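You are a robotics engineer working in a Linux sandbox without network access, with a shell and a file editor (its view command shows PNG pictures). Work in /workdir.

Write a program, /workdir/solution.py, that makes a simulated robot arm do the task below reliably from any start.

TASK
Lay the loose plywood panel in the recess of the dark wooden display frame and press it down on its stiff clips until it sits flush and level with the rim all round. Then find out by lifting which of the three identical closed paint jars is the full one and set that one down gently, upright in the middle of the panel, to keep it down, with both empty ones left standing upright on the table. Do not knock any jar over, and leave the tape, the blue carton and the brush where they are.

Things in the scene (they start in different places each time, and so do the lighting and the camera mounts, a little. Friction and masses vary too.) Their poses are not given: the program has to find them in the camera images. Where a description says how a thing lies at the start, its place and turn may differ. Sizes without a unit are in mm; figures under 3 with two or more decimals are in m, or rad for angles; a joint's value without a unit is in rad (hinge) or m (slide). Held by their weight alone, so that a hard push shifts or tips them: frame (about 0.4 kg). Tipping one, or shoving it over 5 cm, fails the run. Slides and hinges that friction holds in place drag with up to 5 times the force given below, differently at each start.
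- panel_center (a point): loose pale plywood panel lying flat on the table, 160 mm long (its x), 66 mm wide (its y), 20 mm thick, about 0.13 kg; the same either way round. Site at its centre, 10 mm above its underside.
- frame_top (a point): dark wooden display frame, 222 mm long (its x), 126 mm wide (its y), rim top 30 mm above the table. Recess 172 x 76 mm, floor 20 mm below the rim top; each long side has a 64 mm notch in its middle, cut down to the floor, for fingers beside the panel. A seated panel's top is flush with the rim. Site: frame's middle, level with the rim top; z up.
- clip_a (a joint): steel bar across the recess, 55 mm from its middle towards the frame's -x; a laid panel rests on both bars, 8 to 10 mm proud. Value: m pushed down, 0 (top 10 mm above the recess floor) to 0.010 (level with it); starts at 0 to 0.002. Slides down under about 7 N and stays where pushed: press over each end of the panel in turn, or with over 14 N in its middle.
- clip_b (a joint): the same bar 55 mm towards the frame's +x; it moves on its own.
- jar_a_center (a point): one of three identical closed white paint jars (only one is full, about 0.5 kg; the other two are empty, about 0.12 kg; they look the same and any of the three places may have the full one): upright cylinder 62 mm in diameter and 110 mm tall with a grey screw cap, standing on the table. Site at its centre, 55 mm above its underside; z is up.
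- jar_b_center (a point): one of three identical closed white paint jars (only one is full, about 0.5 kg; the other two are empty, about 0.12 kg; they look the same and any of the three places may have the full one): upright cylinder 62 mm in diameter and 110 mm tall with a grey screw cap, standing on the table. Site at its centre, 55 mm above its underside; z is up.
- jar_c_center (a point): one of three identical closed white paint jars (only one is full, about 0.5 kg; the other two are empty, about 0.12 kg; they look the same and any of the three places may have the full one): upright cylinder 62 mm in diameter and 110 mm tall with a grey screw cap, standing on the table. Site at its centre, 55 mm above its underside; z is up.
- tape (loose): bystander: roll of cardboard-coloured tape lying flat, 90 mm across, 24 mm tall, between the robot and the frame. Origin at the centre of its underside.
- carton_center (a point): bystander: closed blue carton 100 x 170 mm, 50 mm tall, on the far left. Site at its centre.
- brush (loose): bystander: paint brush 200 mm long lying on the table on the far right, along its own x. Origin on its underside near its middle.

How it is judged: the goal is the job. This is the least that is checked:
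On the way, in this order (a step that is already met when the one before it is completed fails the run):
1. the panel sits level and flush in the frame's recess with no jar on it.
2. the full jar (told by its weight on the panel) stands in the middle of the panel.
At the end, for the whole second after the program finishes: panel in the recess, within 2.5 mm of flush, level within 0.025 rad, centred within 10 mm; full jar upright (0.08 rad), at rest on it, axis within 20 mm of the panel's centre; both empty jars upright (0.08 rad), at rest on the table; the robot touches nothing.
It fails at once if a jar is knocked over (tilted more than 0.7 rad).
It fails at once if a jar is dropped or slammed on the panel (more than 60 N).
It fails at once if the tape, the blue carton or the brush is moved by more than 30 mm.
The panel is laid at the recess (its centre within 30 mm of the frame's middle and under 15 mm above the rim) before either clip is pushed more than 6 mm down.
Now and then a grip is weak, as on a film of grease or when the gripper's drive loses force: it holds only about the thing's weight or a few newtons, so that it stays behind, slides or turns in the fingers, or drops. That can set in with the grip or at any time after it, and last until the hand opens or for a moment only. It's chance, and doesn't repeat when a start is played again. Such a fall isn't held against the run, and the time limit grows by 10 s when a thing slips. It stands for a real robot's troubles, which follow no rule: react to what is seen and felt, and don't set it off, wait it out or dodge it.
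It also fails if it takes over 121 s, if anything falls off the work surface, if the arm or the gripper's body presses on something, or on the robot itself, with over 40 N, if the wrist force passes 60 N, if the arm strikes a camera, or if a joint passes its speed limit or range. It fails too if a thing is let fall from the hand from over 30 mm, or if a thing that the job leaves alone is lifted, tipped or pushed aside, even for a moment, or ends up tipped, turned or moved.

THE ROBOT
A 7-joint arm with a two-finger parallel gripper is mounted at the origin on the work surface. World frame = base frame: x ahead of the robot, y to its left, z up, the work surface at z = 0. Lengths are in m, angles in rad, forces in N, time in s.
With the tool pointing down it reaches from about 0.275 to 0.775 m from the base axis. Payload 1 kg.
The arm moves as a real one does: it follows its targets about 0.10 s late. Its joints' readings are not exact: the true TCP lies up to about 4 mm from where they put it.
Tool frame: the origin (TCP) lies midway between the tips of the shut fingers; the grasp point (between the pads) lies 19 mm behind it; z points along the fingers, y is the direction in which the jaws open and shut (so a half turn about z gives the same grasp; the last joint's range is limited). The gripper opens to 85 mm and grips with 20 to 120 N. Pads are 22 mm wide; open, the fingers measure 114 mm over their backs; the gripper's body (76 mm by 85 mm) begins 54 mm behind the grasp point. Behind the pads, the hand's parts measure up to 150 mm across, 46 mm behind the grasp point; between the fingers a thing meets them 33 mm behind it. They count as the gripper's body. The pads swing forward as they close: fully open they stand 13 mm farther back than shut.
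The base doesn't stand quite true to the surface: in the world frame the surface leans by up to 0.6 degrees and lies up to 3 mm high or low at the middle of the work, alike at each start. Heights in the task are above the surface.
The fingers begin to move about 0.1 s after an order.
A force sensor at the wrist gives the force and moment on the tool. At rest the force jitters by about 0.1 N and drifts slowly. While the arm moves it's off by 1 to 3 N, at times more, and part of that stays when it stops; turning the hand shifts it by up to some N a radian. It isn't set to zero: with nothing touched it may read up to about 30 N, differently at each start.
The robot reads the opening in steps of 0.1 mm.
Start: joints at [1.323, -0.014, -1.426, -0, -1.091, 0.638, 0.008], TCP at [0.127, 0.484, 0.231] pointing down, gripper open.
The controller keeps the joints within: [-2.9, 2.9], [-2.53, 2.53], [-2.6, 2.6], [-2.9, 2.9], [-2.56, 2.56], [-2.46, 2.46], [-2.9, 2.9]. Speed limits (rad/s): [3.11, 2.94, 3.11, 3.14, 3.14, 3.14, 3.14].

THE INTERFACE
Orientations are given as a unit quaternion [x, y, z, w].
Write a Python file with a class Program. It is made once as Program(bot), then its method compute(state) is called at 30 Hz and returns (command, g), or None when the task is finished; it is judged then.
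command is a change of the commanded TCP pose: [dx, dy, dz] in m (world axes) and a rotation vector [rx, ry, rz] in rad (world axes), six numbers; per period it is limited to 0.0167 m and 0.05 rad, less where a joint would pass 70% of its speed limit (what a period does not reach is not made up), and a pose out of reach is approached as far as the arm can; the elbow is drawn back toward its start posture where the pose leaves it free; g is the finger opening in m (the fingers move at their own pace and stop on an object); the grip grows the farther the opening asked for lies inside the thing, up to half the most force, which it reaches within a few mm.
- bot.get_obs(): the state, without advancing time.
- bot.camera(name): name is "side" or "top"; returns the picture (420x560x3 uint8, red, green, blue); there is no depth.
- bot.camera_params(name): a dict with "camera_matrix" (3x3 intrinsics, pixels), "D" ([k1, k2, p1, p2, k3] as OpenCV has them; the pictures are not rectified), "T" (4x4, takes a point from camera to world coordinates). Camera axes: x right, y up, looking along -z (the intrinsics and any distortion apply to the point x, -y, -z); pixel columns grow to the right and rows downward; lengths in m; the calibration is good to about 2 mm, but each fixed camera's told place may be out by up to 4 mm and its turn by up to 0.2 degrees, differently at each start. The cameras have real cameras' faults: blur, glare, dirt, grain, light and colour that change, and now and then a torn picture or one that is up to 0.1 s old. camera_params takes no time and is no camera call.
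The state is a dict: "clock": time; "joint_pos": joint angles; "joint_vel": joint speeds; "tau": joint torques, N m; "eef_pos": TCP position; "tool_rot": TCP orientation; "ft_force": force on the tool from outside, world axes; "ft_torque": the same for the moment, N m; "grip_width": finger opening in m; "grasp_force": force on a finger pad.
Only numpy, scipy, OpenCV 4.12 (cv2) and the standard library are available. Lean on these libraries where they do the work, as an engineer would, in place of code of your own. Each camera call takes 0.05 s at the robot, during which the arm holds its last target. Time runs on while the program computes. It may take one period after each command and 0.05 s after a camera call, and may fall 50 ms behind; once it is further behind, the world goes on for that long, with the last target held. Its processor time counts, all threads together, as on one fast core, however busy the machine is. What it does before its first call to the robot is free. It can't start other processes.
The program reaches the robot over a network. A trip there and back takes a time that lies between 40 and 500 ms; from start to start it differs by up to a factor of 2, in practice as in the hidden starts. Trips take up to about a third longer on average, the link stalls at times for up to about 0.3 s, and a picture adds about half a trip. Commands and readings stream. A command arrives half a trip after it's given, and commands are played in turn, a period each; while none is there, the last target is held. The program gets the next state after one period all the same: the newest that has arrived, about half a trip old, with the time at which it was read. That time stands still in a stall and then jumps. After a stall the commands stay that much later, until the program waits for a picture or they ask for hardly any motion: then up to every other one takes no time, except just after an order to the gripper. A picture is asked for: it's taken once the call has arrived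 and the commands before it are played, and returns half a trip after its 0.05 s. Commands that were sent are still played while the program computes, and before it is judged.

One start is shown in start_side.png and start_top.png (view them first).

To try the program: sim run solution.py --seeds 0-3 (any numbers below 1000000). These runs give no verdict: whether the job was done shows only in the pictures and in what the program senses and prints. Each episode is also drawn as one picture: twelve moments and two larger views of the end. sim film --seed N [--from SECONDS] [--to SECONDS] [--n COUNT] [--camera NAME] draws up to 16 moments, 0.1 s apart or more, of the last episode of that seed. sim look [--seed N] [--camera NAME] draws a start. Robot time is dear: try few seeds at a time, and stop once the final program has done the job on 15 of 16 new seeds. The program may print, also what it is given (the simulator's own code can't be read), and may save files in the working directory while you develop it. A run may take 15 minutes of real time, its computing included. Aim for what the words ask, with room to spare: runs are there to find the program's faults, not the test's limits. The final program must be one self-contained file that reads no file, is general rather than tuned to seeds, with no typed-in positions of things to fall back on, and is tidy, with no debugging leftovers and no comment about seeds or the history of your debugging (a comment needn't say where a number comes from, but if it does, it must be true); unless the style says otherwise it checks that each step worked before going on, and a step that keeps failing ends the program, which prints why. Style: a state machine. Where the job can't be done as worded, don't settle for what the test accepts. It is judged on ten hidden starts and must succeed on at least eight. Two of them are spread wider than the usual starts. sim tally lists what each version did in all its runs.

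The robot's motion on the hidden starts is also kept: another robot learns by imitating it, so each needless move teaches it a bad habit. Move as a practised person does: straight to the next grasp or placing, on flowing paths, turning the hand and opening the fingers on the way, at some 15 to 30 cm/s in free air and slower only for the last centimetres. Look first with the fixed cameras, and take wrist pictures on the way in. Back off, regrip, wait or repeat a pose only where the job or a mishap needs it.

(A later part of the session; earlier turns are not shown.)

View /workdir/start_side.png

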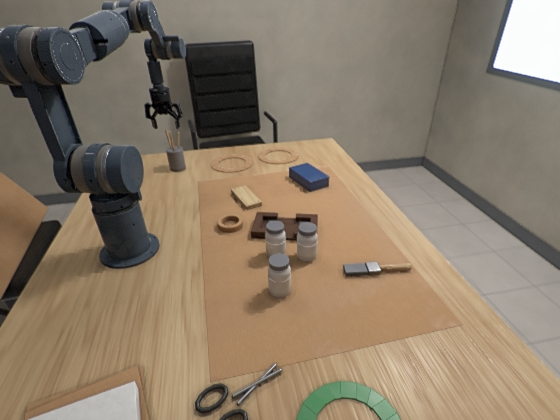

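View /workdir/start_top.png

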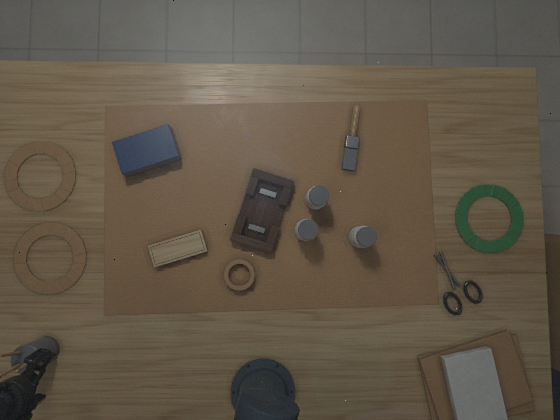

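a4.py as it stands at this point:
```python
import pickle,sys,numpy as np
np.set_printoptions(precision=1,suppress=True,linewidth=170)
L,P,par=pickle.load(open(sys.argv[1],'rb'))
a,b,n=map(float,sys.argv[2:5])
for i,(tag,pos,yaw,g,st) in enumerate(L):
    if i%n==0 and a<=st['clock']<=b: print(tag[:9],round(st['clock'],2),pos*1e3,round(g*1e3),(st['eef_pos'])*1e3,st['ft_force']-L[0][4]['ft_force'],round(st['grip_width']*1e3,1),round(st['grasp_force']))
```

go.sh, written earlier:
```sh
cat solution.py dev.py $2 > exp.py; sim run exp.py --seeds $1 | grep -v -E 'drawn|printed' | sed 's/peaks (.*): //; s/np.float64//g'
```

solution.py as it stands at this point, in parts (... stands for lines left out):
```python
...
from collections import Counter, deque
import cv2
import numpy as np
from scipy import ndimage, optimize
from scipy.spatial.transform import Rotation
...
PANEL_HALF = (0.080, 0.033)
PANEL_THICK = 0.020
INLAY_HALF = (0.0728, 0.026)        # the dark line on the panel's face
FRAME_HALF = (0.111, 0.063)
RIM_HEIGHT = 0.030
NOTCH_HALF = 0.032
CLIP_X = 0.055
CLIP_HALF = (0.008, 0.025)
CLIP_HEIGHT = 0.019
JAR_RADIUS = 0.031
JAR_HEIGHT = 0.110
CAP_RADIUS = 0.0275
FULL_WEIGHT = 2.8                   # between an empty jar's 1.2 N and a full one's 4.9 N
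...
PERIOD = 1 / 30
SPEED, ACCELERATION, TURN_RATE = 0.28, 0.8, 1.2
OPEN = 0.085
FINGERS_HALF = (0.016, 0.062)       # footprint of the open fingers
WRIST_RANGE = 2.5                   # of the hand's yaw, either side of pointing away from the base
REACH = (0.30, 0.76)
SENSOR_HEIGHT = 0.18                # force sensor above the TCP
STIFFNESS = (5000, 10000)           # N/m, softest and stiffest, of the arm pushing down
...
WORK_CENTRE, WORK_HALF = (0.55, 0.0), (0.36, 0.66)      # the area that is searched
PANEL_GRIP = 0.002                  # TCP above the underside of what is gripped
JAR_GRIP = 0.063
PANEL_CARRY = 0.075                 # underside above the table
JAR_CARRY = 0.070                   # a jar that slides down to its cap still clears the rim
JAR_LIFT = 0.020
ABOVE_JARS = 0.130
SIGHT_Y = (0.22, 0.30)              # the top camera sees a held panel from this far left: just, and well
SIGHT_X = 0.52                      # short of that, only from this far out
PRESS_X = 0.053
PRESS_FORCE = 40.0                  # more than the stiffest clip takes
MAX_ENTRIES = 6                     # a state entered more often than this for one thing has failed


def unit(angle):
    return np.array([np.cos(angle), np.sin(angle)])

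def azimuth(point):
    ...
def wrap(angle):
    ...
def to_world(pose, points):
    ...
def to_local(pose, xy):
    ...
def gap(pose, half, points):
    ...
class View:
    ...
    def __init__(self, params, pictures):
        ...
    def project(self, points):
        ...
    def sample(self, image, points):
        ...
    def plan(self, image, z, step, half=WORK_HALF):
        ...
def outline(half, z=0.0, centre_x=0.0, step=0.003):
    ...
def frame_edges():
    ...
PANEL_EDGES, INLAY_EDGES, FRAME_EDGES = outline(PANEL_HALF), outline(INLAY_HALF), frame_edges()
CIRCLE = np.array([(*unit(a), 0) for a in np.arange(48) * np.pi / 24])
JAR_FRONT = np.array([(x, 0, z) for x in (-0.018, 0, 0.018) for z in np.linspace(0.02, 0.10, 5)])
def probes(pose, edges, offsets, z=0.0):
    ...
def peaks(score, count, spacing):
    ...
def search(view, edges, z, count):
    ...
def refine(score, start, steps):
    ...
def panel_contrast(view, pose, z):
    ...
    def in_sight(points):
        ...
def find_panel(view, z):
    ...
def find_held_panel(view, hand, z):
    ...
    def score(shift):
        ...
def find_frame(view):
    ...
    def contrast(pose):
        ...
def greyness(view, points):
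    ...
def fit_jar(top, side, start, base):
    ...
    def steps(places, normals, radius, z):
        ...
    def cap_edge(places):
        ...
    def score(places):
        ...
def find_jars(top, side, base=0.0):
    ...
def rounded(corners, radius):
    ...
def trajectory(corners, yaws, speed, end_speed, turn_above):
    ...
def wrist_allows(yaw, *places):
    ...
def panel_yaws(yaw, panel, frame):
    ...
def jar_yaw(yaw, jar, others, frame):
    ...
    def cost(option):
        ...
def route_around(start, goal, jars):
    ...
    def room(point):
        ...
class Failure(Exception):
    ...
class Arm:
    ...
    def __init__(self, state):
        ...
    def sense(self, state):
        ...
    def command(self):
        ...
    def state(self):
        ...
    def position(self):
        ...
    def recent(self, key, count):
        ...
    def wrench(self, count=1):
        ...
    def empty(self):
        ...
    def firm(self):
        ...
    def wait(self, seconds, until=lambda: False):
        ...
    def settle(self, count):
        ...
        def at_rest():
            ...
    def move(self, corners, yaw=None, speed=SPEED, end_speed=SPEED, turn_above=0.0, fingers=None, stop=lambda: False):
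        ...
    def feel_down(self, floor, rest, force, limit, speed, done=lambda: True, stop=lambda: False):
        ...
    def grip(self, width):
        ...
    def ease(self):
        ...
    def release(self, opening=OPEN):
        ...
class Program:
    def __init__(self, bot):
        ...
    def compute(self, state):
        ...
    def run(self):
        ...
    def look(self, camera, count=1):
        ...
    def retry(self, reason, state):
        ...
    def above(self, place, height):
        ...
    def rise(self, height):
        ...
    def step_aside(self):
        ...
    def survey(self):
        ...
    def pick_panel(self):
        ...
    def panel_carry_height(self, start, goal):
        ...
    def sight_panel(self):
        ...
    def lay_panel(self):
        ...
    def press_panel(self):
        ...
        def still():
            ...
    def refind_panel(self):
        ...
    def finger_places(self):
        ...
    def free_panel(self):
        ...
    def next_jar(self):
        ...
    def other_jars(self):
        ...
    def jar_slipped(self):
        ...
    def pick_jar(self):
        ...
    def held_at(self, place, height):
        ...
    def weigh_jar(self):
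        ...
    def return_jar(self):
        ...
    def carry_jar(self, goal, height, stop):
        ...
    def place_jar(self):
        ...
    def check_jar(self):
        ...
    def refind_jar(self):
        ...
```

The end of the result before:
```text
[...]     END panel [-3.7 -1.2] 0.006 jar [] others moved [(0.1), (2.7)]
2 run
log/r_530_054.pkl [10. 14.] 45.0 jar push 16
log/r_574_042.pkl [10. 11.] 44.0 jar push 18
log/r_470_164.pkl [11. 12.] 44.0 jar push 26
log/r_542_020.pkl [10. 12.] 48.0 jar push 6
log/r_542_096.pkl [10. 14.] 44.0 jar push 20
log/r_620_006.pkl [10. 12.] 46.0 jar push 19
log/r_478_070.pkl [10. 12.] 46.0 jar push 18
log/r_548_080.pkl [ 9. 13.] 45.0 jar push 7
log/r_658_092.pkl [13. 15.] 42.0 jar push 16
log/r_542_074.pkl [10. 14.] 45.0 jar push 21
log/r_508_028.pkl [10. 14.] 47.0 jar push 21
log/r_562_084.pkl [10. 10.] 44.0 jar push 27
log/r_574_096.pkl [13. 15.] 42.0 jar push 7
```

```bash
cd /workdir; sed -n '/^class Failure/,$p' solution.py; awk 'length>120{print FILENAME": "FNR": "length}' solution.py; python3 -m pyflakes solution.py
```

```text
class Failure(Exception):
    """The job can't go on."""


class Arm:
    """The commanded pose of the downward-pointing hand, its latest readings, and motions made of them."""

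    def __init__(self, state):
        self.rotation = Rotation.from_quat(state["tool_rot"])
        self.yaw = azimuth(self.rotation.apply((1, 0, 0)))
        self.target = np.array(state["eef_pos"], float)
        self.sent = self.target.copy()
        self.opening = OPEN
        self.delay = 0.6            # s from a command to the reading of its effect
        self.readings = deque([state], 60)
        self.stale = 0              # periods since the last new reading

    def sense(self, state):
        self.stale = 0 if state["clock"] > self.state["clock"] else self.stale + 1
        if not self.stale:
            self.readings.append(state)

    def command(self):
        """The next step towards the target, no longer than the controller takes in full."""
        shift = self.target - self.sent
        turn = (Rotation.from_euler("xz", (np.pi, self.yaw)) * self.rotation.inv()).as_rotvec()
        shift, turn = (step * limit / max(np.linalg.norm(step), limit) for step, limit in ((shift, 0.010), (turn, 0.045)))
        self.sent, self.rotation = self.sent + shift, Rotation.from_rotvec(turn) * self.rotation
        return np.r_[shift, turn], self.opening

    @property
    def state(self):
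        return self.readings[-1]

    @property
    def position(self):
        return np.asarray(self.state["eef_pos"])

    def recent(self, key, count):
        return np.array([state[key] for state in list(self.readings)[-count:]])

    def wrench(self, count=1):
        """Force and moment at the wrist, averaged over the latest readings."""
        return np.r_[self.recent("ft_force", count).mean(axis=0), self.recent("ft_torque", count).mean(axis=0)]

    def empty(self):
        """Whether the closed fingers have nothing between them."""
        return self.state["grip_width"] < self.opening + 0.003 and self.state["grasp_force"] < 5

    def firm(self):
        return self.state["grasp_force"] > 35

    def wait(self, seconds, until=lambda: False):
        for _ in range(round(seconds / PERIOD)):
            if until():
                return True
            yield
        return False

    def settle(self, count):
        """Wait until the latest readings all show the hand at rest at its target."""
        def at_rest():
            positions = self.recent("eef_pos", count)
            return np.ptp(positions, axis=0).max() < 0.0015 and np.linalg.norm(positions[-1] - self.target) < 0.004

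        yield from self.wait(self.delay + 1.2, at_rest)

    def move(self, corners, yaw=None, speed=SPEED, end_speed=SPEED, turn_above=0.0, fingers=None, stop=lambda: False):
        """Flow through the corners; returns False if stop() ended the move.

        fingers = (opening, z) orders that opening once the hand is higher than z.
        """
        yaws = (self.yaw, self.yaw if yaw is None else yaw)
        step = np.zeros(3)
        for row in trajectory([self.target, *corners], yaws, speed, end_speed, turn_above):
            if stop():
                for share in (0.75, 0.5, 0.25):
                    self.target = self.target + share * step
                    yield
                return False
            step = row[:3] - self.target
            self.target, self.yaw = row[:3], row[3]
            if fingers and row[2] > fingers[1]:
                self.opening = fingers[0]
            yield
        return True

    def feel_down(self, floor, rest, force, limit, speed, done=lambda: True, stop=lambda: False):
        """Descend until the upward force exceeds rest by force and done(); False if floor or stop() comes first.

        Readings come late, so the target never runs so far ahead of them that a rigid stop
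        would push back with more than limit.
        """
        soft, stiff = STIFFNESS
        heights, waited = [self.target[2]], 0.0
        while waited < self.delay + 0.3 and len(heights) < 12 / PERIOD and not stop():
            push = self.wrench(2)[2] - rest
            if push > force and self.position[2] < heights[0] + 0.008 and done():
                return True
            unseen = round(self.delay / PERIOD) + self.stale
            spare = (limit - push) / stiff
            lowest = max(heights[max(0, len(heights) - unseen)] - spare,
                         self.position[2] - max(push, 0) / soft - spare - 0.001, floor)
            z = min(self.target[2], max(self.target[2] - speed * PERIOD, lowest))
            waited += PERIOD * (z <= floor and not self.stale)
            self.target = np.array([*self.target[:2], z])
            heights.append(z)
            yield
        return False

    def grip(self, width):
        """Close on a thing of this width; returns the hand's height and upward force just before the touch.

        The pads swing forward as they squeeze, so the hand rises a little meanwhile.
        """
        yield from self.wait(0.2)
        self.opening = width - 0.001
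        yield from self.wait(0.33)
        for _ in range(7):
            self.opening -= 0.0006
            self.target = self.target + (0, 0, 0.0005)
            yield
        self.opening = width - 0.015
        yield from self.wait(self.delay + 0.5, lambda: self.firm() or self.empty())
        free = [state for state in self.readings if state["grip_width"] > width + 0.006][-6:] or [self.state]
        return free[-1]["eef_pos"][2], np.mean([state["ft_force"][2] for state in free])

    def ease(self):
        """Take back a target that lies below the hand."""
        self.target = np.array([*self.target[:2], max(self.target[2], self.position[2] - 0.001)])

    def release(self, opening=OPEN):
        """Stop pushing down and open the fingers."""
        self.ease()
        self.opening = opening
        clear = min(self.state["grip_width"] + 0.005, opening - 0.002)
        if not (yield from self.wait(self.delay + 2.0, lambda: self.state["grip_width"] > clear)):
            raise Failure("the fingers don't open")


# ------------------------------------------------------------------ the job

class Program:
    def __init__(self, bot):
        self.bot = bot
        self.arm = None
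        self.machine = self.run()
        self.entries = Counter()
        self.home = None            # where the hand started, out of the cameras' way
        self.frame = self.panel = None                  # poses as the top camera sees them
        self.jars = None            # their places, likewise
        self.bias = np.zeros(2)     # place as the camera sees it, less place as the arm reads it
        self.surface = 0.0          # height of the table as the arm reads it
        self.panel_base = 0.0       # height of what the panel lies on
        self.panel_shift = np.zeros(2)                  # place of the held panel as seen, less the hand's
        self.lay_yaw = 0.0
        self.panel_doubt = 0.0      # how much higher than expected the fingers might meet something there
        self.panel_fell = False
        self.laid_low = False       # whether the panel was felt to go below the rim
        self.jar = None             # index of the jar being handled
        self.jar_base = 0.0         # height of what that jar stands on
        self.weights = {}
        self.grip_height = 0.0      # TCP above the underside of the thing held, as the arm reads it
        self.grip_width = 0.0
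        self.rest = np.zeros(6)     # wrench with nothing touched but the thing held

    def compute(self, state):
        self.arm = self.arm or Arm(state)
        self.arm.sense(state)
        return self.arm.command() if next(self.machine, "finished") is None else None

    def run(self):
        state = self.survey
        try:
            while state:
                key = (state.__name__, self.jar)
                self.entries[key] += 1
                if self.entries[key] > MAX_ENTRIES:
                    raise Failure(f"{state.__name__} keeps failing")
                state = yield from state()
            print("Done: the panel is seated and the full jar stands on it.")
        except Failure as failure:
            print(f"Stopped: {failure}.")

    def look(self, camera, count=1):
        pictures = [self.bot.camera(camera) for _ in range(count)]
        self.arm.sense(self.bot.get_obs())
        return View(self.bot.camera_params(camera), pictures)

    def retry(self, reason, state):
        print(f"{self.arm.state['clock']:.1f} s: {reason}.")
        return state

    def above(self, place, height):
        """The arm's coordinates of a point over a place that the camera saw."""
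        return np.array([*(place[:2] - self.bias), self.surface + height])

    def rise(self, height):
        """The point straight over the hand, at least this high."""
        return np.array([*self.arm.target[:2], max(self.arm.target[2], self.surface + height)])

    def step_aside(self):
        """Open the hand and swing it out of the cameras' way."""
        arm = self.arm
        bearing = min(azimuth(arm.target) + 0.8, azimuth(self.home))
        up = self.rise(ABOVE_JARS + RIM_HEIGHT)
        if arm.opening > 0:
            arm.opening = OPEN
            yield from arm.wait(0.3)
        yield from arm.move([up, (*(0.45 * unit(bearing)), self.home[2])], turn_above=up[2] - 0.02,
                            fingers=(OPEN, up[2] - 0.05), yaw=np.clip(arm.yaw, bearing - WRIST_RANGE, bearing + WRIST_RANGE))
        yield from arm.wait(0.2)

    # The panel.

    def survey(self):
        """Find the frame, the panel and the jars, and time the link."""
        arm = self.arm
        self.home = arm.target.copy()
        side = self.look("side")
        start = arm.state["clock"]
        top = self.look("top", 3)
        arm.delay = float(np.clip((arm.state["clock"] - start) / 3 + 0.1, 0.35, 0.9))
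        self.frame, frame_quality = find_frame(top)
        self.panel, panel_quality = find_panel(top, PANEL_THICK)
        jars = [xy for xy, quality in find_jars(top, side)[:3] if quality > 0.12]
        yield
        if frame_quality < 0.12 or panel_quality < 0.2 or len(jars) < 3:
            return self.retry("the frame, the panel or a jar isn't seen clearly", self.survey)
        self.jars = np.array(jars)
        return self.pick_panel

    def pick_panel(self):
        arm = self.arm
        yaw, self.lay_yaw = panel_yaws(arm.yaw, self.panel, self.frame)
        grip = self.above(self.panel, self.panel_base + PANEL_GRIP)
        over = (*grip[:2], min(grip[2] + 0.11, arm.target[2]))
        safe = (*grip[:2], min(grip[2] + self.panel_doubt, over[2]))
        yield from arm.move([over, safe], yaw, end_speed=0.07, turn_above=over[2] - 0.02)
        if self.panel_doubt:
            yield from arm.settle(3)
            if (yield from arm.feel_down(grip[2], arm.wrench(3)[2], 5, 48, 0.012)):
                yield from arm.move([(*grip[:2], arm.position[2] + 0.008)])
        height, _ = yield from arm.grip(2 * PANEL_HALF[1])
        if abs(arm.state["grip_width"] - 2 * PANEL_HALF[1]) > 0.006:
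            return self.retry("the panel isn't in the fingers", self.refind_panel)
        if not arm.firm():
            yield from arm.release()
            return self.retry("the grip on the panel is weak", self.pick_panel)
        self.grip_height = height - self.panel_base
        return self.sight_panel

    def panel_carry_height(self, start, goal):
        """TCP height for carrying the panel: low, unless a jar is in the way."""
        places = np.linspace(start[:2], goal[:2], 20)
        clear = min(gap((*place, self.lay_yaw), PANEL_HALF, self.jars) for place in places) > JAR_RADIUS + 0.025
        return self.grip_height + (PANEL_CARRY if clear else ABOVE_JARS)

    def sight_panel(self):
        """Lift and turn the panel, and on the way to the frame see where it is in the hand.

        Cameras and arm disagree by more than the recess allows; this picture measures by how much.
        """
        arm = self.arm
        start, grip_yaw, way = arm.target[:2], arm.yaw, self.frame[:2] - self.panel[:2]
        share = np.clip((SIGHT_Y[1] - start[1]) / min(way[1], -1e-3), 0, 0.4)
        place = start + share * way
        if place[1] < SIGHT_Y[1] - 0.02:
            place = np.maximum(place, (SIGHT_X, SIGHT_Y[0]))
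        z = self.panel_carry_height(start, place)
        if not (yield from arm.move([(*start, z - 0.005), (*place, z)], self.lay_yaw, turn_above=z - 0.02, stop=arm.empty)):
            if self.panel_fell or arm.position[2] > self.grip_height + 0.05:
                return self.retry("the panel slipped out", self.refind_panel)
            arm.opening, self.panel_doubt = OPEN, 0.010
            return self.retry("the panel stayed behind", self.pick_panel)
        yield from arm.wait(0.25)
        for _ in range(2):
            top = self.look("top")
            face = arm.position[2] - self.grip_height + PANEL_THICK
            shift, quality = find_held_panel(top, np.array([*arm.position[:2], arm.yaw]), face)
            if arm.empty():
                return self.retry("the panel slipped out", self.refind_panel)
            if quality > 0.06:
                # Gripping centred the panel across, but left the bias along it as an offset in the hand.
                model = np.eye(2) - np.outer(unit(self.lay_yaw), unit(grip_yaw))
                self.bias += model.T @ np.linalg.solve(model @ model.T + 0.08 * np.eye(2), shift - self.bias)
                self.panel_shift = shift
                break
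        else:
            self.panel_shift = self.bias.copy()
        self.rest = arm.wrench()
        return self.lay_panel

    def lay_panel(self):
        """Lower the panel onto the clips; if it meets the rim instead, move away from the touch."""
        arm = self.arm
        place = self.frame[:2] - self.panel_shift
        z = self.panel_carry_height(arm.target, place)
        rim = self.grip_height + RIM_HEIGHT
        corners = [self.rise(z), (*place, z), (*place, rim + 0.005)]
        for tries_left in (3, 2, 1, 0):
            if not (yield from arm.move(corners, end_speed=0.05, stop=arm.empty)):
                return self.retry("the panel slipped out", self.refind_panel)
            touched = yield from arm.feel_down(rim - 0.019, self.rest[2], 5, 48, 0.010, stop=arm.empty)
            if arm.empty():
                return self.retry("the panel slipped out", self.refind_panel)
            low = arm.position[2] < rim - 0.0055
            self.laid_low = touched and low and not self.panel_fell
            if low or not touched or not tries_left:
                break
            yield from arm.wait(0.2)
            force, moment = np.split(arm.wrench(2) - self.rest, 2)
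            lever = SENSOR_HEIGHT * force[:2]
            touch = np.array([-moment[1] - lever[0], moment[0] - lever[1]]) / max(force[2], 3)
            touch = to_local(np.array([0, 0, arm.yaw]), touch) / PANEL_HALF
            if abs(touch).max() < 0.45:
                break               # borne in its middle: it has slid down in the fingers and lies on the clips
            print(f"{arm.state['clock']:.1f} s: the panel met the rim; moving it over.")
            away = -0.004 * touch ** 3 / abs(touch ** 3).max()
            move = to_world((0, 0, arm.yaw), np.array([*away, 0]))[:2]
            place, self.bias = place + move, self.bias - move
            corners = [(*arm.target[:2], arm.position[2] + 0.004), (*place, arm.position[2] + 0.004)]
        yield from arm.release(0.078)
        return self.press_panel

    def press_panel(self):
        """Press over the clips in turn with the shut fingertips, until both ends are down.

        The end pressed first meets the floor aslant, before its clip is right down, so it is pressed again.
        """
        arm = self.arm
        ends = [self.above(self.frame[:2] + sign * PRESS_X * unit(self.frame[2]), 0)[:2] for sign in (-1, 1)]
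        # The highest that each end can be.
        tops = [PANEL_THICK + (CLIP_HEIGHT if self.laid_low else RIM_HEIGHT) + 0.002] * 2
        yaw = min((o for o in wrap(self.frame[2]) + np.pi * np.arange(-1, 2) if wrist_allows(o, self.frame)),
                  key=lambda o: abs(o - arm.yaw))
        rest = None

        def still():
            return np.ptp(arm.recent("eef_pos", 6)[:, 2]) < 0.0003

        for turn in range(5):
            end = turn % 2
            up = self.rise(max(tops) + (0.014 if turn == 0 else 0.010))
            yield from arm.move([up, (*ends[end], up[2]), (*ends[end], tops[end])], yaw, end_speed=0.08,
                                fingers=(0.0, up[2] - 0.016))
            if rest is None:
                rest = np.median(arm.recent("ft_force", 12)[:, 2])
            pressed = yield from arm.feel_down(0.008, rest, PRESS_FORCE, PRESS_FORCE + 7, 0.009, still)
            bottom = arm.position[2]
            if not pressed or abs(bottom - RIM_HEIGHT) > 0.008:
                return self.retry("the panel doesn't go down into the recess", self.refind_panel)
            tops[end] = bottom + 0.001
            if turn >= 2 and abs(tops[0] - tops[1]) < 0.002:
                self.surface = np.mean(tops) - RIM_HEIGHT
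                return self.next_jar()
        return self.retry("the panel doesn't sit level", self.refind_panel)

    def refind_panel(self):
        """Look afresh for a panel that fell or doesn't seat."""
        self.panel_fell, self.laid_low = True, False
        self.panel_base, self.panel_doubt = 0.0, 0.025
        yield from self.step_aside()
        top = self.look("top", 3)
        frame, quality = find_frame(top)
        if quality > 0.25:
            self.frame = frame
        self.panel, quality = find_panel(top, PANEL_THICK)
        on_frame = gap(self.frame, FRAME_HALF, self.panel[None, :2]) == 0
        if on_frame:
            self.panel_base = RIM_HEIGHT - 0.004
            self.panel, quality = find_panel(top, self.panel_base + PANEL_THICK)
        if quality < 0.2:
            return self.retry("the panel isn't seen", self.refind_panel)
        if not on_frame:
            cramped = gap(self.frame, FRAME_HALF, self.finger_places()) < 0.003
            return self.retry("the panel lies against the frame", self.free_panel) if cramped else self.pick_panel
        along, across = abs(to_local(self.frame, self.panel[:2]))
        askew = PANEL_HALF[0] * abs(wrap(self.panel[2] - self.frame[2]))
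        if along < 0.0065 and across + askew < 0.0055 and self.entries["press_panel", None] < 2:
            return self.press_panel
        if along + askew < 0.015 and across < 0.012:
            self.panel_base = CLIP_HEIGHT       # the fingers have room in the notches
        return self.pick_panel

    def finger_places(self):
        """The outer corners of the open fingertips when they straddle the panel."""
        corners = [(x, y, 0) for x in (-0.011, 0.011) for y in (-0.051, 0.051)]
        return to_world(self.panel, np.array(corners))[:, :2]

    def free_panel(self):
        """Slide the panel away from the frame under the shut fingertips, until a finger fits between."""
        arm = self.arm
        centre = to_local(self.frame, self.panel[:2])
        away = unit(self.frame[2] + azimuth(centre - centre.clip(np.negative(FRAME_HALF), FRAME_HALF)))
        distance = next(d for d in np.arange(1, 20) * 0.005
                        if gap(self.frame, FRAME_HALF, self.finger_places() + d * away) > 0.008)
        start = self.above(self.panel, RIM_HEIGHT + PANEL_THICK)
        arm.opening = 0.0
        yield from arm.move([start + (0, 0, 0.06), start], end_speed=0.07)
        yield from arm.settle(3)
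        if (yield from arm.feel_down(PANEL_THICK - 0.010, arm.wrench(3)[2], 4, 48, 0.010)):
            yield from arm.move([(*(start[:2] + distance * away), arm.position[2] - 0.0015)], speed=0.04)
        arm.ease()
        return self.refind_panel

    # The jars.

    def next_jar(self):
        """Choose the nearest jar not yet weighed."""
        left = [i for i in range(3) if i not in self.weights]
        if not left:
            print(f"No jar felt full: {sorted(self.weights.values())}; weighing them again.")
            self.weights.clear()
            return self.next_jar()
        self.jar = min(left, key=lambda i: np.linalg.norm(self.jars[i] - self.arm.target[:2]))
        self.jar_base = 0.0
        return self.pick_jar

    def other_jars(self):
        return np.delete(self.jars, self.jar, axis=0)

    def jar_slipped(self):
        """Whether the fingers have slid from the jar's body to its narrower cap, or off it."""
        return self.arm.state["grip_width"] < self.grip_width - 0.0025

    def pick_jar(self):
        arm = self.arm
        place = self.jars[self.jar]
        grip = self.above(place, self.jar_base + JAR_GRIP)
        if np.linalg.norm(grip[:2] - arm.target[:2]) < 0.005:
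            yield from arm.move([grip], end_speed=0.07)
        else:
            up = self.rise(self.jar_base + ABOVE_JARS)
            yaw = jar_yaw(arm.yaw, place, self.other_jars(), self.frame)
            yield from arm.move([up, (*grip[:2], self.surface + self.jar_base + ABOVE_JARS), grip], yaw, end_speed=0.07,
                                turn_above=self.surface + self.jar_base + JAR_HEIGHT, fingers=(OPEN, up[2] - 0.07))
        height, self.rest[2] = yield from arm.grip(2 * JAR_RADIUS)
        self.grip_height = height - self.surface - self.jar_base
        self.grip_width = min(arm.state["grip_width"], 2 * JAR_RADIUS - 0.0025)
        if abs(arm.state["grip_width"] - 2 * JAR_RADIUS) > 0.006:
            return self.retry("the jar isn't in the fingers", self.refind_jar)
        if not arm.firm():
            yield from arm.release()
            return self.retry("the grip on the jar is weak", self.pick_jar)
        return self.weigh_jar

    def held_at(self, place, height):
        """The hand's position when the held jar's underside is at this height over an arm's place."""
        return np.array([*place[:2], self.surface + self.grip_height + height])

    def weigh_jar(self):
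        arm = self.arm
        yield from arm.move([self.held_at(arm.target, self.jar_base + JAR_LIFT)], speed=0.08)
        yield from arm.settle(7)
        if arm.empty():
            return self.retry("the jar slipped out", self.refind_jar)
        loaded = arm.wrench(7)
        weight, self.rest = self.rest[2] - loaded[2], loaded
        if self.jar_slipped() or (weight > FULL_WEIGHT and not arm.firm()):
            return self.retry("the jar is sliding in the fingers", self.return_jar)
        self.weights[self.jar] = round(float(weight), 2)
        return self.place_jar if weight > FULL_WEIGHT else self.return_jar

    def return_jar(self):
        """Stand the jar back. Its weighing counts only if it proves to have been off the table."""
        arm = self.arm
        stood = self.held_at(arm.target, self.jar_base)
        if self.jar_slipped():
            floor = stood[2] + 0.009        # it has slid at least this far to show at the fingers
        else:
            floor = stood[2] - 0.005
            yield from arm.move([stood + (0, 0, 0.007)], speed=0.06)
        touched = yield from arm.feel_down(floor, self.rest[2], 3.5, 45, 0.009, stop=arm.empty)
        hung = touched and arm.position[2] < stood[2] + 0.007 and not self.jar_slipped()
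        if arm.empty():
            return self.retry("the jar slipped out", self.refind_jar)
        yield from arm.release()
        if hung and self.jar in self.weights:
            return self.next_jar()
        self.weights.pop(self.jar, None)
        return self.retry("gripping the jar again", self.pick_jar)

    def carry_jar(self, goal, height, stop):
        """Carry the jar low and around the others, or else over them, ending at this height over the goal."""
        start = self.arm.target[:2]
        via = route_around(start, goal, self.other_jars() - self.bias)
        level = [self.held_at(place, ABOVE_JARS if via is None else JAR_CARRY) for place in (start, *(via or []), goal)]
        return (yield from self.arm.move([*level, self.held_at(goal, height)], speed=0.22, end_speed=0.04, stop=stop))

    def place_jar(self):
        """Set the full jar down gently on the middle of the panel."""
        arm = self.arm
        goal = self.frame[:2] - self.bias
        if not (yield from self.carry_jar(goal, RIM_HEIGHT + 0.008, self.jar_slipped)):
            # It hangs lower now, by an unknown amount: feel all the way down.
            if np.linalg.norm(goal - arm.target[:2]) < 0.003:
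                arm.ease()
            else:
                yield from self.carry_jar(goal, JAR_CARRY, arm.empty)
        floor = self.held_at(goal, RIM_HEIGHT - 0.007)[2]
        speed = 0.012 if self.jar_slipped() else 0.007
        touched = yield from arm.feel_down(floor, self.rest[2], 4, 45, speed, stop=arm.empty)
        if arm.empty():
            return self.retry("the jar slipped out", self.refind_jar)
        yield from arm.release()
        yield from arm.move([self.rise(RIM_HEIGHT + ABOVE_JARS)])
        return self.check_jar if touched else self.retry("the jar wasn't felt to land", self.refind_jar)

    def check_jar(self):
        yield
        if greyness(self.look("side"), JAR_FRONT + (*self.frame[:2], RIM_HEIGHT)) > 0.6:
            return None
        return self.retry("the jar isn't seen on the panel", self.refind_jar)

    def refind_jar(self):
        yield from self.step_aside()
        top, side = self.look("top", 3), self.look("side")
        found = [(quality, base, xy) for base in (0.0, RIM_HEIGHT) for xy, quality in find_jars(top, side, base)
                 if (gap(self.frame, FRAME_HALF, xy[None]) == 0) == (base > 0) and quality > 0.15
                 and np.linalg.norm(self.other_jars() - xy, axis=1).min() > 1.5 * JAR_RADIUS]
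        if not found:
            return self.retry("the jar isn't seen standing upright", self.refind_jar)
        _, self.jar_base, self.jars[self.jar] = max(found, key=lambda jar: jar[0])
        full = self.weights.get(self.jar, 0) > FULL_WEIGHT
        if full and np.linalg.norm(self.jars[self.jar] - self.frame[:2]) < 0.010:
            return None
        self.weights.pop(self.jar, None)
        return self.pick_jar
solution.py: 399: 122
solution.py: 583: 125
solution.py: 643: 124
```

```bash
cd /workdir; python3 - <<'E'
s=open('solution.py').read()
def rep(a,b):
    global s
    assert s.count(a)==1,(s.count(a),a)
    s=s.replace(a,b)
rep("""            if push > force and self.position[2] < heights[0] + 0.008 and done():
""","""            arrived = np.linalg.norm(self.position[:2] - self.target[:2]) < 0.008 and self.position[2] < heights[0] + 0.008
            if arrived and push > force and done():
""".replace("arrived = np.linalg.norm(self.position[:2] - self.target[:2]) < 0.008 and self.position[2] < heights[0] + 0.008",
"aside = np.linalg.norm(self.position[:2] - self.target[:2])\n            arrived = max(aside, self.position[2] - heights[0]) < 0.008"))
a=s.index("        corners = [self.rise(z), (*place, z)");b=s.index("    def press_panel")
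s=s[:a]+'''        yield from arm.move([self.rise(z), (*place, z), (*place, rim + 0.005)], end_speed=0.05, stop=arm.empty)
        for tries_left in (3, 2, 1, 0):
            touched = yield from arm.feel_down(rim - 0.019, self.rest[2], 5, 48, 0.010, stop=arm.empty)
            if arm.empty():
                return self.retry("the panel slipped out", self.refind_panel)
            low = arm.position[2] < rim - 0.0055
            self.laid_low = touched and low and not self.panel_fell
            if low or not touched or not tries_left:
                break
            yield from arm.wait(0.2)
            touch = arm.touch_point(self.rest) / PANEL_HALF
            if abs(touch).max() < 0.45:
                break               # borne in its middle: it has slid down in the fingers and lies on the clips
            self.report("the panel met the rim; moving it over")
            away = to_world((0, 0, arm.yaw), np.array([*(-0.004 * (touch / abs(touch).max()) ** 3), 0]))
            self.bias -= away[:2]
            up = self.rise(arm.position[2] + 0.003)
            yield from arm.move([up, up + away])
            yield from arm.wait(arm.delay + 0.5, lambda: arm.wrench(2)[2] - self.rest[2] < 3)
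        yield from arm.release(0.078)
        return self.press_panel

'''+s[b:]
rep('''    def empty(self):''','''    def touch_point(self, rest):
        """Where the thing held is pushed up from below, along the hand's x and the jaws."""
        force, moment = np.split(self.wrench(2) - rest, 2)
        point = (np.array([-moment[1], moment[0]]) - SENSOR_HEIGHT * force[:2]) / max(force[2], 3)
        return to_local(np.array([0, 0, self.yaw]), point)

    def empty(self):''')
rep('''    def retry(self, reason, state):
        print(f"{self.arm.state['clock']:.1f} s: {reason}.")
''','''    def report(self, event):
        print(f"{self.arm.state['clock']:.1f} s: {event}.")

    def retry(self, reason, state):
        self.report(reason)
''')
rep('''            print(f"No jar felt full: {sorted(self.weights.values())}; weighing them again.")
''','''            self.report("no jar felt full; weighing them again")
''')
rep("self.weights[self.jar] = round(float(weight), 2)","self.weights[self.jar] = weight")
rep('''            print("Done: the panel is seated and the full jar stands on it.")
''','''            weights = ", ".join(f"{weight:.1f}" for weight in self.weights.values())
            self.report(f"done: the panel is seated and the full jar stands on it (jars weighed: {weights} N)")
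''')
rep('''print(f"Stopped: {failure}.")''','''self.report(f"stopped: {failure}")''')
rep('''        shift, turn = (step * limit / max(np.linalg.norm(step), limit) for step, limit in ((shift, 0.010), (turn, 0.045)))
''','''        shift /= max(np.linalg.norm(shift) / 0.010, 1)
        turn /= max(np.linalg.norm(turn) / 0.045, 1)
''')
rep('''        yield from arm.move([up, (*(0.45 * unit(bearing)), self.home[2])], turn_above=up[2] - 0.02,
                            fingers=(OPEN, up[2] - 0.05), yaw=np.clip(arm.yaw, bearing - WRIST_RANGE, bearing + WRIST_RANGE))
''','''        yaw = np.clip(arm.yaw, bearing - WRIST_RANGE, bearing + WRIST_RANGE)
        yield from arm.move([up, (*(0.45 * unit(bearing)), self.home[2])], yaw,
                            turn_above=up[2] - 0.02, fingers=(OPEN, up[2] - 0.05))
''')
rep('''        if not (yield from arm.move([(*start, z - 0.005), (*place, z)], self.lay_yaw, turn_above=z - 0.02, stop=arm.empty)):
''','''        corners = [(*start, z - 0.005), (*place, z)]
        if not (yield from arm.move(corners, self.lay_yaw, turn_above=z - 0.02, stop=arm.empty)):
''')
rep('''        return self.arm.command() if next(self.machine, "finished") is None else None
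''','''        try:
            next(self.machine)
        except StopIteration:
            return None
        return self.arm.command()
''')
rep('''        self.panel_shift = np.zeros(2)                  # place of the held panel as seen, less the hand's
        self.lay_yaw = 0.0
        self.panel_doubt = 0.0      # how much higher than expected the fingers might meet something there
''','''        self.panel_doubt = 0.0      # how much higher than that the fingers might meet something
        self.panel_shift = np.zeros(2)                  # place of the held panel as seen, less the hand's
        self.lay_yaw = 0.0
''')
open('solution.py','w').write(s)
E
awk 'length>120' solution.py; python3 -m pyflakes solution.py
cat > inj2.py <<'E'
_P2=Program
class Program(_P2):
    def lay_panel(s):
        s.panel_shift=s.panel_shift+(0,0.008); s.bias=s.bias+(0,0.008)
        return (yield from _Base.lay_panel(s))
E
bash go.sh 16-16 inj2.py; sim run solution.py --seeds 200-207 | sed 's/peaks (.*): //' | grep -v printed
```

```text
seed 16: ran (38.13 s, 1.23 s of it while the program computed)
  {'wrist_N': 54.05, 'joint_speed': 0.28}
    9.9 s: the panel met the rim; moving it over.
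    32.3 s: done: the panel is seated and the full jar stands on it (jars weighed: 6.9 N).
    survey@2.2 [0.485 0.143 3.037] [0.406 0.439 3.031] delay 0.50 | pick_panel@5.2 w 65.1 h 3.2 | sight_panel@6.9 shift [ 0.5 -1.5] bias [-0.1 -1.4] | lay_panel@12.8 low True | press_panel@23.2 surface 0.6 | pick_jar@26.2 w 59.6 h 64.0 | weigh_jar@27.1 {0: (6.879902089392108)} w 58.8 | place_jar@31.9  | check_jar@32.3 
    END panel [-1.7  3.6] 0.006 jar [(array([2.2, 1.3]), 0.64)] others moved [(3.9), (0.1)]
1 run
seed 200: ran (40.01 s, 0.59 s of it while the program computed)
  {'wrist_N': 49.69, 'joint_speed': 0.29}
    38.6 s: done: the panel is seated and the full jar stands on it (jars weighed: 1.2, 0.9, 5.5 N).
seed 201: ran (32.5 s, 0.6 s of it while the program computed)
  {'wrist_N': 44.27, 'joint_speed': 0.37}
    10.6 s: the panel met the rim; moving it over.
    31.1 s: done: the panel is seated and the full jar stands on it (jars weighed: 4.6 N).
seed 202: ran (42.99 s, 0.63 s of it while the program computed)
  {'wrist_N': 46.62, 'joint_speed': 0.34}
    41.6 s: done: the panel is seated and the full jar stands on it (jars weighed: 1.3, 1.2, 5.3 N).
seed 203: ran (64.96 s, 1.06 s of it while the program computed)
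  {'wrist_N': 48.33, 'joint_speed': 0.33}
    6.7 s: the panel slipped out.
    63.5 s: done: the panel is seated and the full jar stands on it (jars weighed: 1.4, 1.0, 5.1 N).
seed 204: ran (46.43 s, 0.63 s of it while the program computed)
  {'wrist_N': 43.82, 'joint_speed': 0.37}
    45.0 s: done: the panel is seated and the full jar stands on it (jars weighed: 1.2, 1.3, 5.3 N).
seed 205: ran (30.44 s, 0.68 s of it while the program computed)
  {'wrist_N': 48.2, 'joint_speed': 0.39}
    29.1 s: done: the panel is seated and the full jar stands on it (jars weighed: 5.4 N).
seed 206: ran (30.22 s, 0.61 s of it while the program computed)
  {'wrist_N': 50.09, 'joint_speed': 0.37}
    28.8 s: done: the panel is seated and the full jar stands on it (jars weighed: 4.7 N).
seed 207: ran (40.43 s, 0.62 s of it while the program computed)
  {'wrist_N': 50.74, 'joint_speed': 0.32}
    39.0 s: done: the panel is seated and the full jar stands on it (jars weighed: 1.3, 5.7 N).
seed 200 drawn, picture: /workdir/pics/film_69_200.png
seed 201 drawn, picture: /workdir/pics/film_69_201.png
seed 202 drawn, picture: /workdir/pics/film_69_202.png
seed 203 drawn, picture: /workdir/pics/film_69_203.png
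seed 204 drawn, picture: /workdir/pics/film_69_204.png
seed 205 drawn, picture: /workdir/pics/film_69_205.png
seed 206 drawn, picture: /workdir/pics/film_69_206.png
seed 207 drawn, picture: /workdir/pics/film_69_207.png
8 run
```

```bash
cd /workdir; f=$(ls -t log/r_* | head -1); python3 a4.py $f 25.3 28 2; python3 - $f <<'E'
import pickle,sys,numpy as np
L,_,_=pickle.load(open(sys.argv[1],'rb'));F=np.array([np.linalg.norm(l[4]['ft_force']-L[0][4]['ft_force']) for l in L]);k=F.argmax();print(L[k][0],L[k][4]['clock'],F[k])
np.set_printoptions(precision=1,suppress=True)
for l in L[k-30:k+6]: print(round(l[4]['clock'],2),l[1][2].round(4),l[4]['eef_pos'][2].round(4),l[4]['ft_force']-L[0][4]['ft_force'])
E
```

View /workdir/pics/film_69_201.png

```text
pick_jar 25.33 [ 416.1 -130.7   63.6] 85 [ 415.3 -130.9   78.8] [-2.5  1.4 -0.8] 84.9 0
pick_jar 25.41 [ 416.1 -130.7   63.6] 85 [ 415.2 -130.6   71.9] [-2.1  0.6 -0.6] 84.9 0
pick_jar 25.47 [ 416.1 -130.7   63.6] 61 [ 416.1 -130.7   68.5] [-1.7  1.1  0.2] 84.9 0
pick_jar 25.53 [ 416.1 -130.7   63.6] 61 [ 416.5 -130.6   65.8] [-1.   1.3 -0.8] 84.9 0
pick_jar 25.61 [ 416.1 -130.7   63.6] 61 [ 416.2 -130.4   64.6] [-1.7  1.2 -0.1] 84.9 0
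pick_jar 25.67 [ 416.1 -130.7   63.6] 61 [ 416.4 -130.4   64.6] [-1.7  1.1  0.3] 84.9 0
pick_jar 25.73 [ 416.1 -130.7   63.6] 61 [ 416.6 -130.5   64.6] [-1.6  1.   0.2] 84.9 0
pick_jar 25.8 [ 416.1 -130.7   64.6] 60 [ 416.6 -130.5   64.6] [-1.3  1.   0.1] 82.6 0
pick_jar 25.87 [ 416.1 -130.7   65.6] 59 [ 416.7 -130.5   64.6] [-1.3  1.2  0. ] 73.9 0
pick_jar 25.93 [ 416.1 -130.7   66.6] 57 [ 416.7 -130.2   64.4] [-1.4  1.8  0.1] 64.6 0
pick_jar 26.01 [ 416.1 -130.7   67.1] 47 [ 416.8 -130.2   64.4] [-4.2 -1.9 10.1] 61.2 7
pick_jar 26.07 [ 416.1 -130.7   67.1] 47 [ 416.8 -130.2   64.4] [-3.5 -1.9  9.8] 61.1 7
pick_jar 26.13 [ 416.1 -130.7   67.1] 47 [ 416.8 -130.2   64.5] [-5.2 -1.4 17. ] 60.8 14
pick_jar 26.2 [ 416.1 -130.7   67.1] 47 [ 416.8 -130.2   64.7] [-7.3 -1.2 35.6] 60.0 34
weigh_jar 26.27 [ 416.1 -130.7   68.7] 47 [ 416.8 -130.2   65. ] [-6.8 -1.9 28.1] 59.2 57
weigh_jar 26.33 [ 416.1 -130.7   73.3] 47 [ 416.8 -130.2   65.1] [-5.8 -2.  21.6] 59.1 60
weigh_jar 26.4 [ 416.1 -130.7   78.4] 47 [ 416.8 -130.2   65.1] [-5.3 -2.1 21.1] 59.1 60
weigh_jar 26.48 [ 416.1 -130.7   82.9] 47 [ 416.8 -130.2   65.1] [-5.  -2.7 20.9] 59.1 60
weigh_jar 26.54 [ 416.1 -130.7   84.5] 47 [ 416.8 -130.2   65.1] [-5.1 -2.7 20.5] 59.1 60
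weigh_jar 26.6 [ 416.1 -130.7   84.5] 47 [ 416.7 -130.2   65.2] [-1.7 -3.4  9.6] 58.9 62
weigh_jar 26.68 [ 416.1 -130.7   84.5] 47 [ 414.8 -129.6   66. ] [-1.1  1.9 -7.2] 58.8 65
weigh_jar 26.74 [ 416.1 -130.7   84.5] 47 [ 412.1 -128.7   69.7] [-1.9  1.3 -7.2] 58.8 65
weigh_jar 26.8 [ 416.1 -130.7   84.5] 47 [ 412.8 -128.9   75.2] [-1.3  1.8 -5.4] 58.8 66
weigh_jar 26.88 [ 416.1 -130.7   84.5] 47 [ 416.1 -129.9   81.9] [-0.9  0.9 -4.6] 58.8 66
weigh_jar 26.93 [ 416.1 -130.7   84.5] 47 [ 417.6 -130.4   84.7] [-0.7  0.8 -5.3] 58.8 66
weigh_jar 27.0 [ 416.1 -130.7   84.5] 47 [ 417.3 -130.3   85.2] [-1.7  0.9 -6. ] 58.8 66
weigh_jar 27.07 [ 416.1 -130.7   84.5] 47 [ 416.8 -130.2   85.2] [-1.7  1.3 -5.8] 58.8 66
place_jar 27.13 [ 416.1 -130.7   85.2] 47 [ 416.7 -130.1   85.2] [-1.4  1.  -5.7] 58.8 66
place_jar 27.2 [ 416.1 -130.7   88.5] 47 [ 416.7 -130.1   85.2] [-1.6  1.  -6. ] 58.8 66
place_jar 27.27 [ 416.1 -130.7   95.6] 47 [ 416.6 -130.1   85.2] [-1.4  1.1 -5.9] 58.8 66
place_jar 27.33 [ 416.1 -130.7  106.2] 47 [ 416.6 -130.1   85.2] [-1.6  1.4 -5.6] 58.8 66
place_jar 27.41 [ 416.6 -128.9  118.2] 47 [ 416.5 -130.1   85.2] [-1.3  1.  -5.6] 58.8 66
place_jar 27.47 [ 418.6 -120.8  127. ] 47 [ 416.3 -130.    85.2] [-1.   1.3 -6.2] 58.8 66
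place_jar 27.53 [ 421.9 -107.7  132.1] 47 [ 415.  -129.6   86.1] [-1.2  1.5 -7. ] 58.8 66
place_jar 27.6 [425.5 -93.7 134.1] 47 [ 413.4 -129.1   90.2] [-1.3  1.4 -6.8] 58.8 66
place_jar 27.67 [429.1 -79.5 134.5] 47 [ 413.4 -129.1   99. ] [-2.2  1.9 -7.4] 58.8 66
place_jar 27.74 [432.7 -65.3 134.5] 47 [ 415.2 -128.8  113.5] [-2.4 -0.4 -4.7] 58.8 66
place_jar 27.8 [436.3 -51.1 134.5] 47 [ 418.5 -125.3  124.6] [ 0.3 -1.1 -4.7] 58.8 66
place_jar 27.88 [440.  -36.9 134.5] 47 [ 423.6 -113.9  134.5] [-0.6  0.2 -3.7] 58.8 66
place_jar 27.93 [443.6 -22.7 134.5] 47 [ 427.  -101.7  138. ] [-1.3  1.4 -3.7] 58.8 66
press_panel 20.9667 54.84106933601611
19.98 0.0258 0.0301 [-7.3  2.2 22.9]
20.01 0.0255 0.0301 [-8.   2.1 23.3]
20.03 0.0253 0.0301 [-8.4  1.8 23.3]
20.07 0.0252 0.0301 [-8.9  1.6 23.6]
20.1 0.0252 0.03 [-10.    1.6  29. ]
20.13 0.0252 0.03 [-10.9   1.   34.4]
20.17 0.0252 0.03 [-12.    1.2  37.5]
20.2 0.0252 0.03 [-12.    1.2  37.8]
20.23 0.0252 0.03 [-12.2   1.   37.7]
20.27 0.0252 0.03 [-12.3   0.7  38. ]
20.3 0.0252 0.03 [-12.6   0.8  38.1]
20.33 0.025 0.03 [-13.1   0.8  38.2]
20.38 0.025 0.03 [-13.7   0.5  38.7]
20.4 0.025 0.03 [-13.7   0.7  38.6]
20.44 0.025 0.03 [-13.7   0.7  38.7]
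20.47 0.025 0.03 [-14.2   1.   38.7]
20.5 0.0247 0.03 [-14.2   0.6  38.9]
20.53 0.0245 0.03 [-14.    0.5  38.8]
20.57 0.0244 0.03 [-14.3   0.5  38.8]
20.6 0.0244 0.03 [-14.4   0.7  38.9]
20.63 0.0244 0.03 [-14.4   0.5  39. ]
20.67 0.0251 0.03 [-14.8   0.5  41.1]
20.7 0.0262 0.03 [-15.4   0.5  43.5]
20.73 0.0284 0.03 [-15.5   0.3  43.7]
20.77 0.0315 0.03 [-15.5   0.5  43.7]
20.8 0.035 0.0299 [-15.5   0.2  44.1]
20.84 0.0372 0.0299 [-16.2   0.2  45.2]
20.87 0.0388 0.0299 [-16.6  -0.6  48.8]
20.9 0.0399 0.0299 [-16.7  -1.9  51.9]
20.94 0.0408 0.0299 [-16.7  -2.4  52. ]
20.97 0.0415 0.0299 [-16.6  -2.4  52.2]
21.0 0.0419 0.0299 [-15.8  -2.4  51.9]
21.03 0.0422 0.0299 [-13.9  -1.5  50. ]
21.07 0.0422 0.03 [-9.7 -0.4 44.4]
21.1 0.0422 0.0301 [-6.   0.  26.9]
21.13 0.0422 0.0303 [-1.5  0.9  0.2]
```

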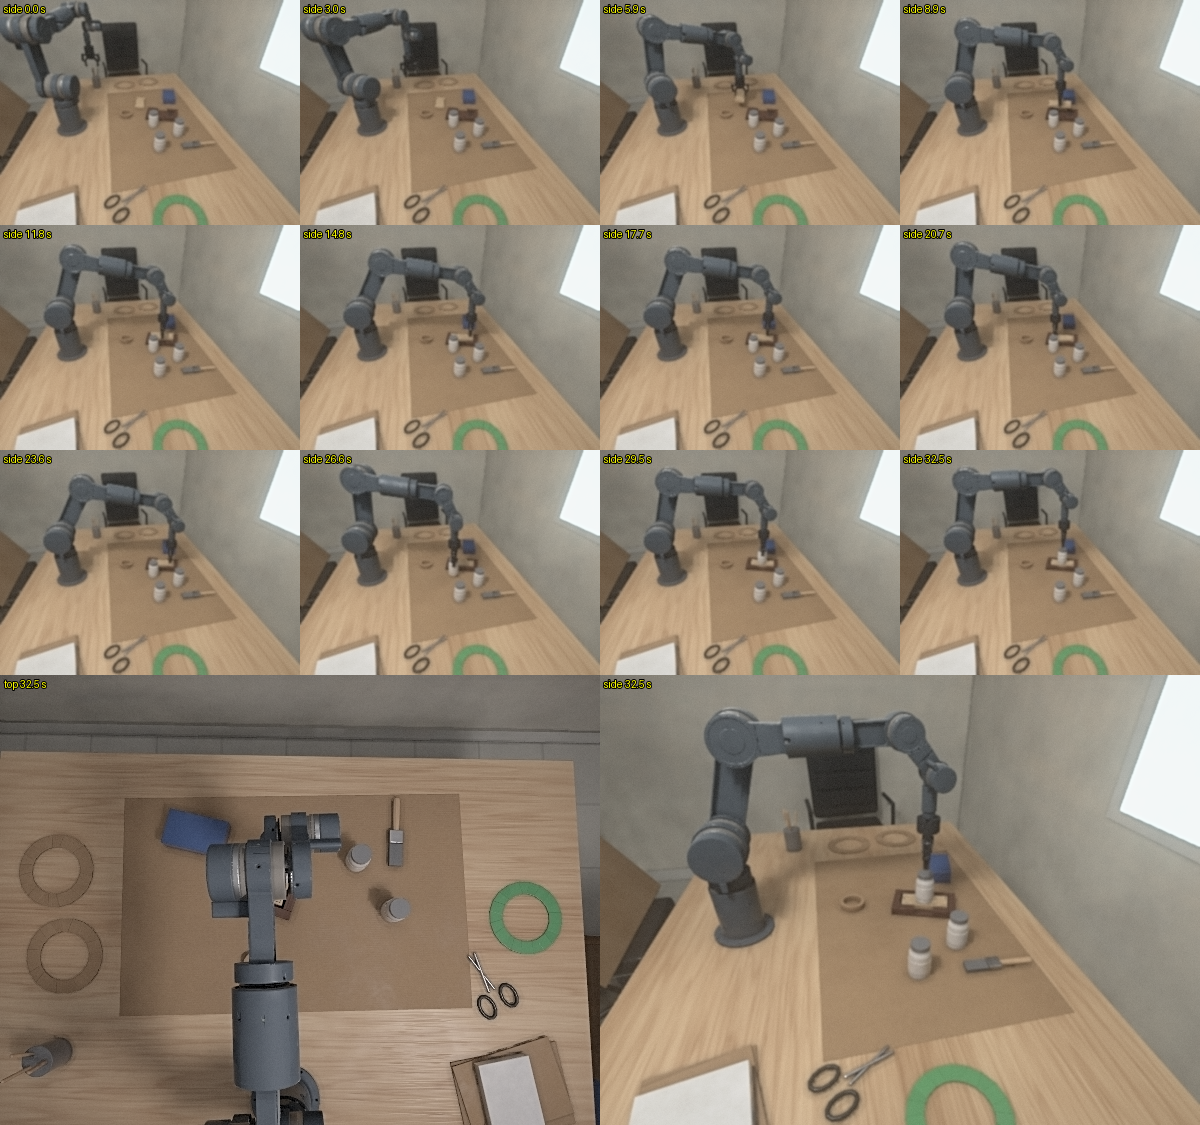

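```bash
cd /workdir; python3 - <<'E'
s=open('solution.py').read()
def rep(a,b):
    global s
    assert s.count(a)==1,(s.count(a),a)
    s=s.replace(a,b)
rep('state["grip_width"] > width + 0.006][-6:]','state["grip_width"] > OPEN - 0.006][-6:]')
rep('np.mean([state["ft_force"][2] for state in free])','np.median([state["ft_force"][2] for state in free])')
rep("PRESS_FORCE = 40.0 ","PRESS_FORCE = 38.0 ")
rep("PRESS_FORCE + 7","PRESS_FORCE + 6")
rep("12 / PERIOD","15 / PERIOD")
open('solution.py','w').write(s)
E
python3 - <<'E'
import pickle,glob,numpy as np
for f in sorted(glob.glob('/workdir/log/r_*')):
    L,_,_=pickle.load(open(f,'rb'));o=[]
    for i in range(1,len(L)):
        if L[i][0]=='weigh_jar' and L[i-1][0]=='pick_jar':
            R=[l[4] for l in L[i-45:i]];e=next(k for k in range(i,len(L)) if L[k][0]!='weigh_jar')
            ld=np.mean([l[4]['ft_force'][2] for l in L[e-7:e]])
            o.append((round(np.mean([r['ft_force'][2] for r in R if r['grip_width']>.068][-6:])-ld,1),round(np.median([r['ft_force'][2] for r in R if r['grip_width']>.079][-6:])-ld,1)))
    print(f[-11:],[(float(a),float(b)) for a,b in o])
E
sim run solution.py --seeds 300-307 | sed 's/peaks (.*): //' | grep -v -E 'printed|drawn'
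```

```text
470_164.pkl [(1.3, 1.3), (0.9, 0.9), (5.2, 5.2), (5.1, 5.0)]
478_070.pkl [(4.2, 4.3)]
484_144.pkl [(6.7, 5.7)]
508_028.pkl [(1.2, 1.1), (1.0, 1.1), (5.1, 5.1)]
530_054.pkl [(1.1, 1.0), (4.8, 4.8)]
542_020.pkl [(1.1, 1.1), (4.5, 4.5)]
542_074.pkl [(4.7, 4.6), (4.7, 4.6)]
542_096.pkl [(1.0, 0.9), (-0.3, -0.3), (1.1, 0.9), (4.6, 4.7)]
548_080.pkl [(4.3, 4.3)]
562_084.pkl [(0.1, 0.1), (0.7, 0.7), (4.5, 4.6)]
574_042.pkl [(4.9, 5.0)]
574_096.pkl [(4.1, 4.2)]
620_006.pkl [(-0.1, -0.1), (0.6, 0.7), (0.9, 0.8), (1.6, 0.6), (5.2, 5.2)]
658_092.pkl [(0.9, 0.9), (1.2, 1.2), (4.4, 4.3)]
seed 300: ran (46.8 s, 0.61 s of it while the program computed)
  {'wrist_N': 45.38, 'joint_speed': 0.33}
    45.4 s: done: the panel is seated and the full jar stands on it (jars weighed: 1.0, 1.2, 4.8 N).
seed 301: ran (81.69 s, 1.32 s of it while the program computed)
  {'wrist_N': 44.81, 'joint_speed': 0.34}
    37.5 s: the panel doesn't go down into the recess.
    80.3 s: done: the panel is seated and the full jar stands on it (jars weighed: 1.7, 1.1, 5.3 N).
seed 302: ran (38.23 s, 0.62 s of it while the program computed)
  {'wrist_N': 44.19, 'joint_speed': 0.45}
    36.8 s: done: the panel is seated and the full jar stands on it (jars weighed: 5.0 N).
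seed 303: ran (36.14 s, 0.63 s of it while the program computed)
  {'wrist_N': 47.45, 'joint_speed': 0.28}
    34.8 s: done: the panel is seated and the full jar stands on it (jars weighed: 1.0, 5.9 N).
seed 304: ran (40.19 s, 0.59 s of it while the program computed)
  {'wrist_N': 44.37, 'joint_speed': 0.34}
    38.8 s: done: the panel is seated and the full jar stands on it (jars weighed: 1.0, 1.1, 4.7 N).
seed 305: ran (53.73 s, 0.67 s of it while the program computed)
  {'wrist_N': 42.29, 'joint_speed': 0.39}
    29.9 s: the jar is sliding in the fingers.
    31.7 s: gripping the jar again.
    52.3 s: done: the panel is seated and the full jar stands on it (jars weighed: 1.2, 1.5, 5.6 N).
seed 306: ran (35.98 s, 0.63 s of it while the program computed)
  {'wrist_N': 44.22, 'joint_speed': 0.44}
    34.5 s: done: the panel is seated and the full jar stands on it (jars weighed: 5.4 N).
seed 307: ran (45.46 s, 0.6 s of it while the program computed)
  {'wrist_N': 44.9, 'joint_speed': 0.26}
    44.0 s: done: the panel is seated and the full jar stands on it (jars weighed: 1.1, 0.9, 4.5 N).
8 run
```

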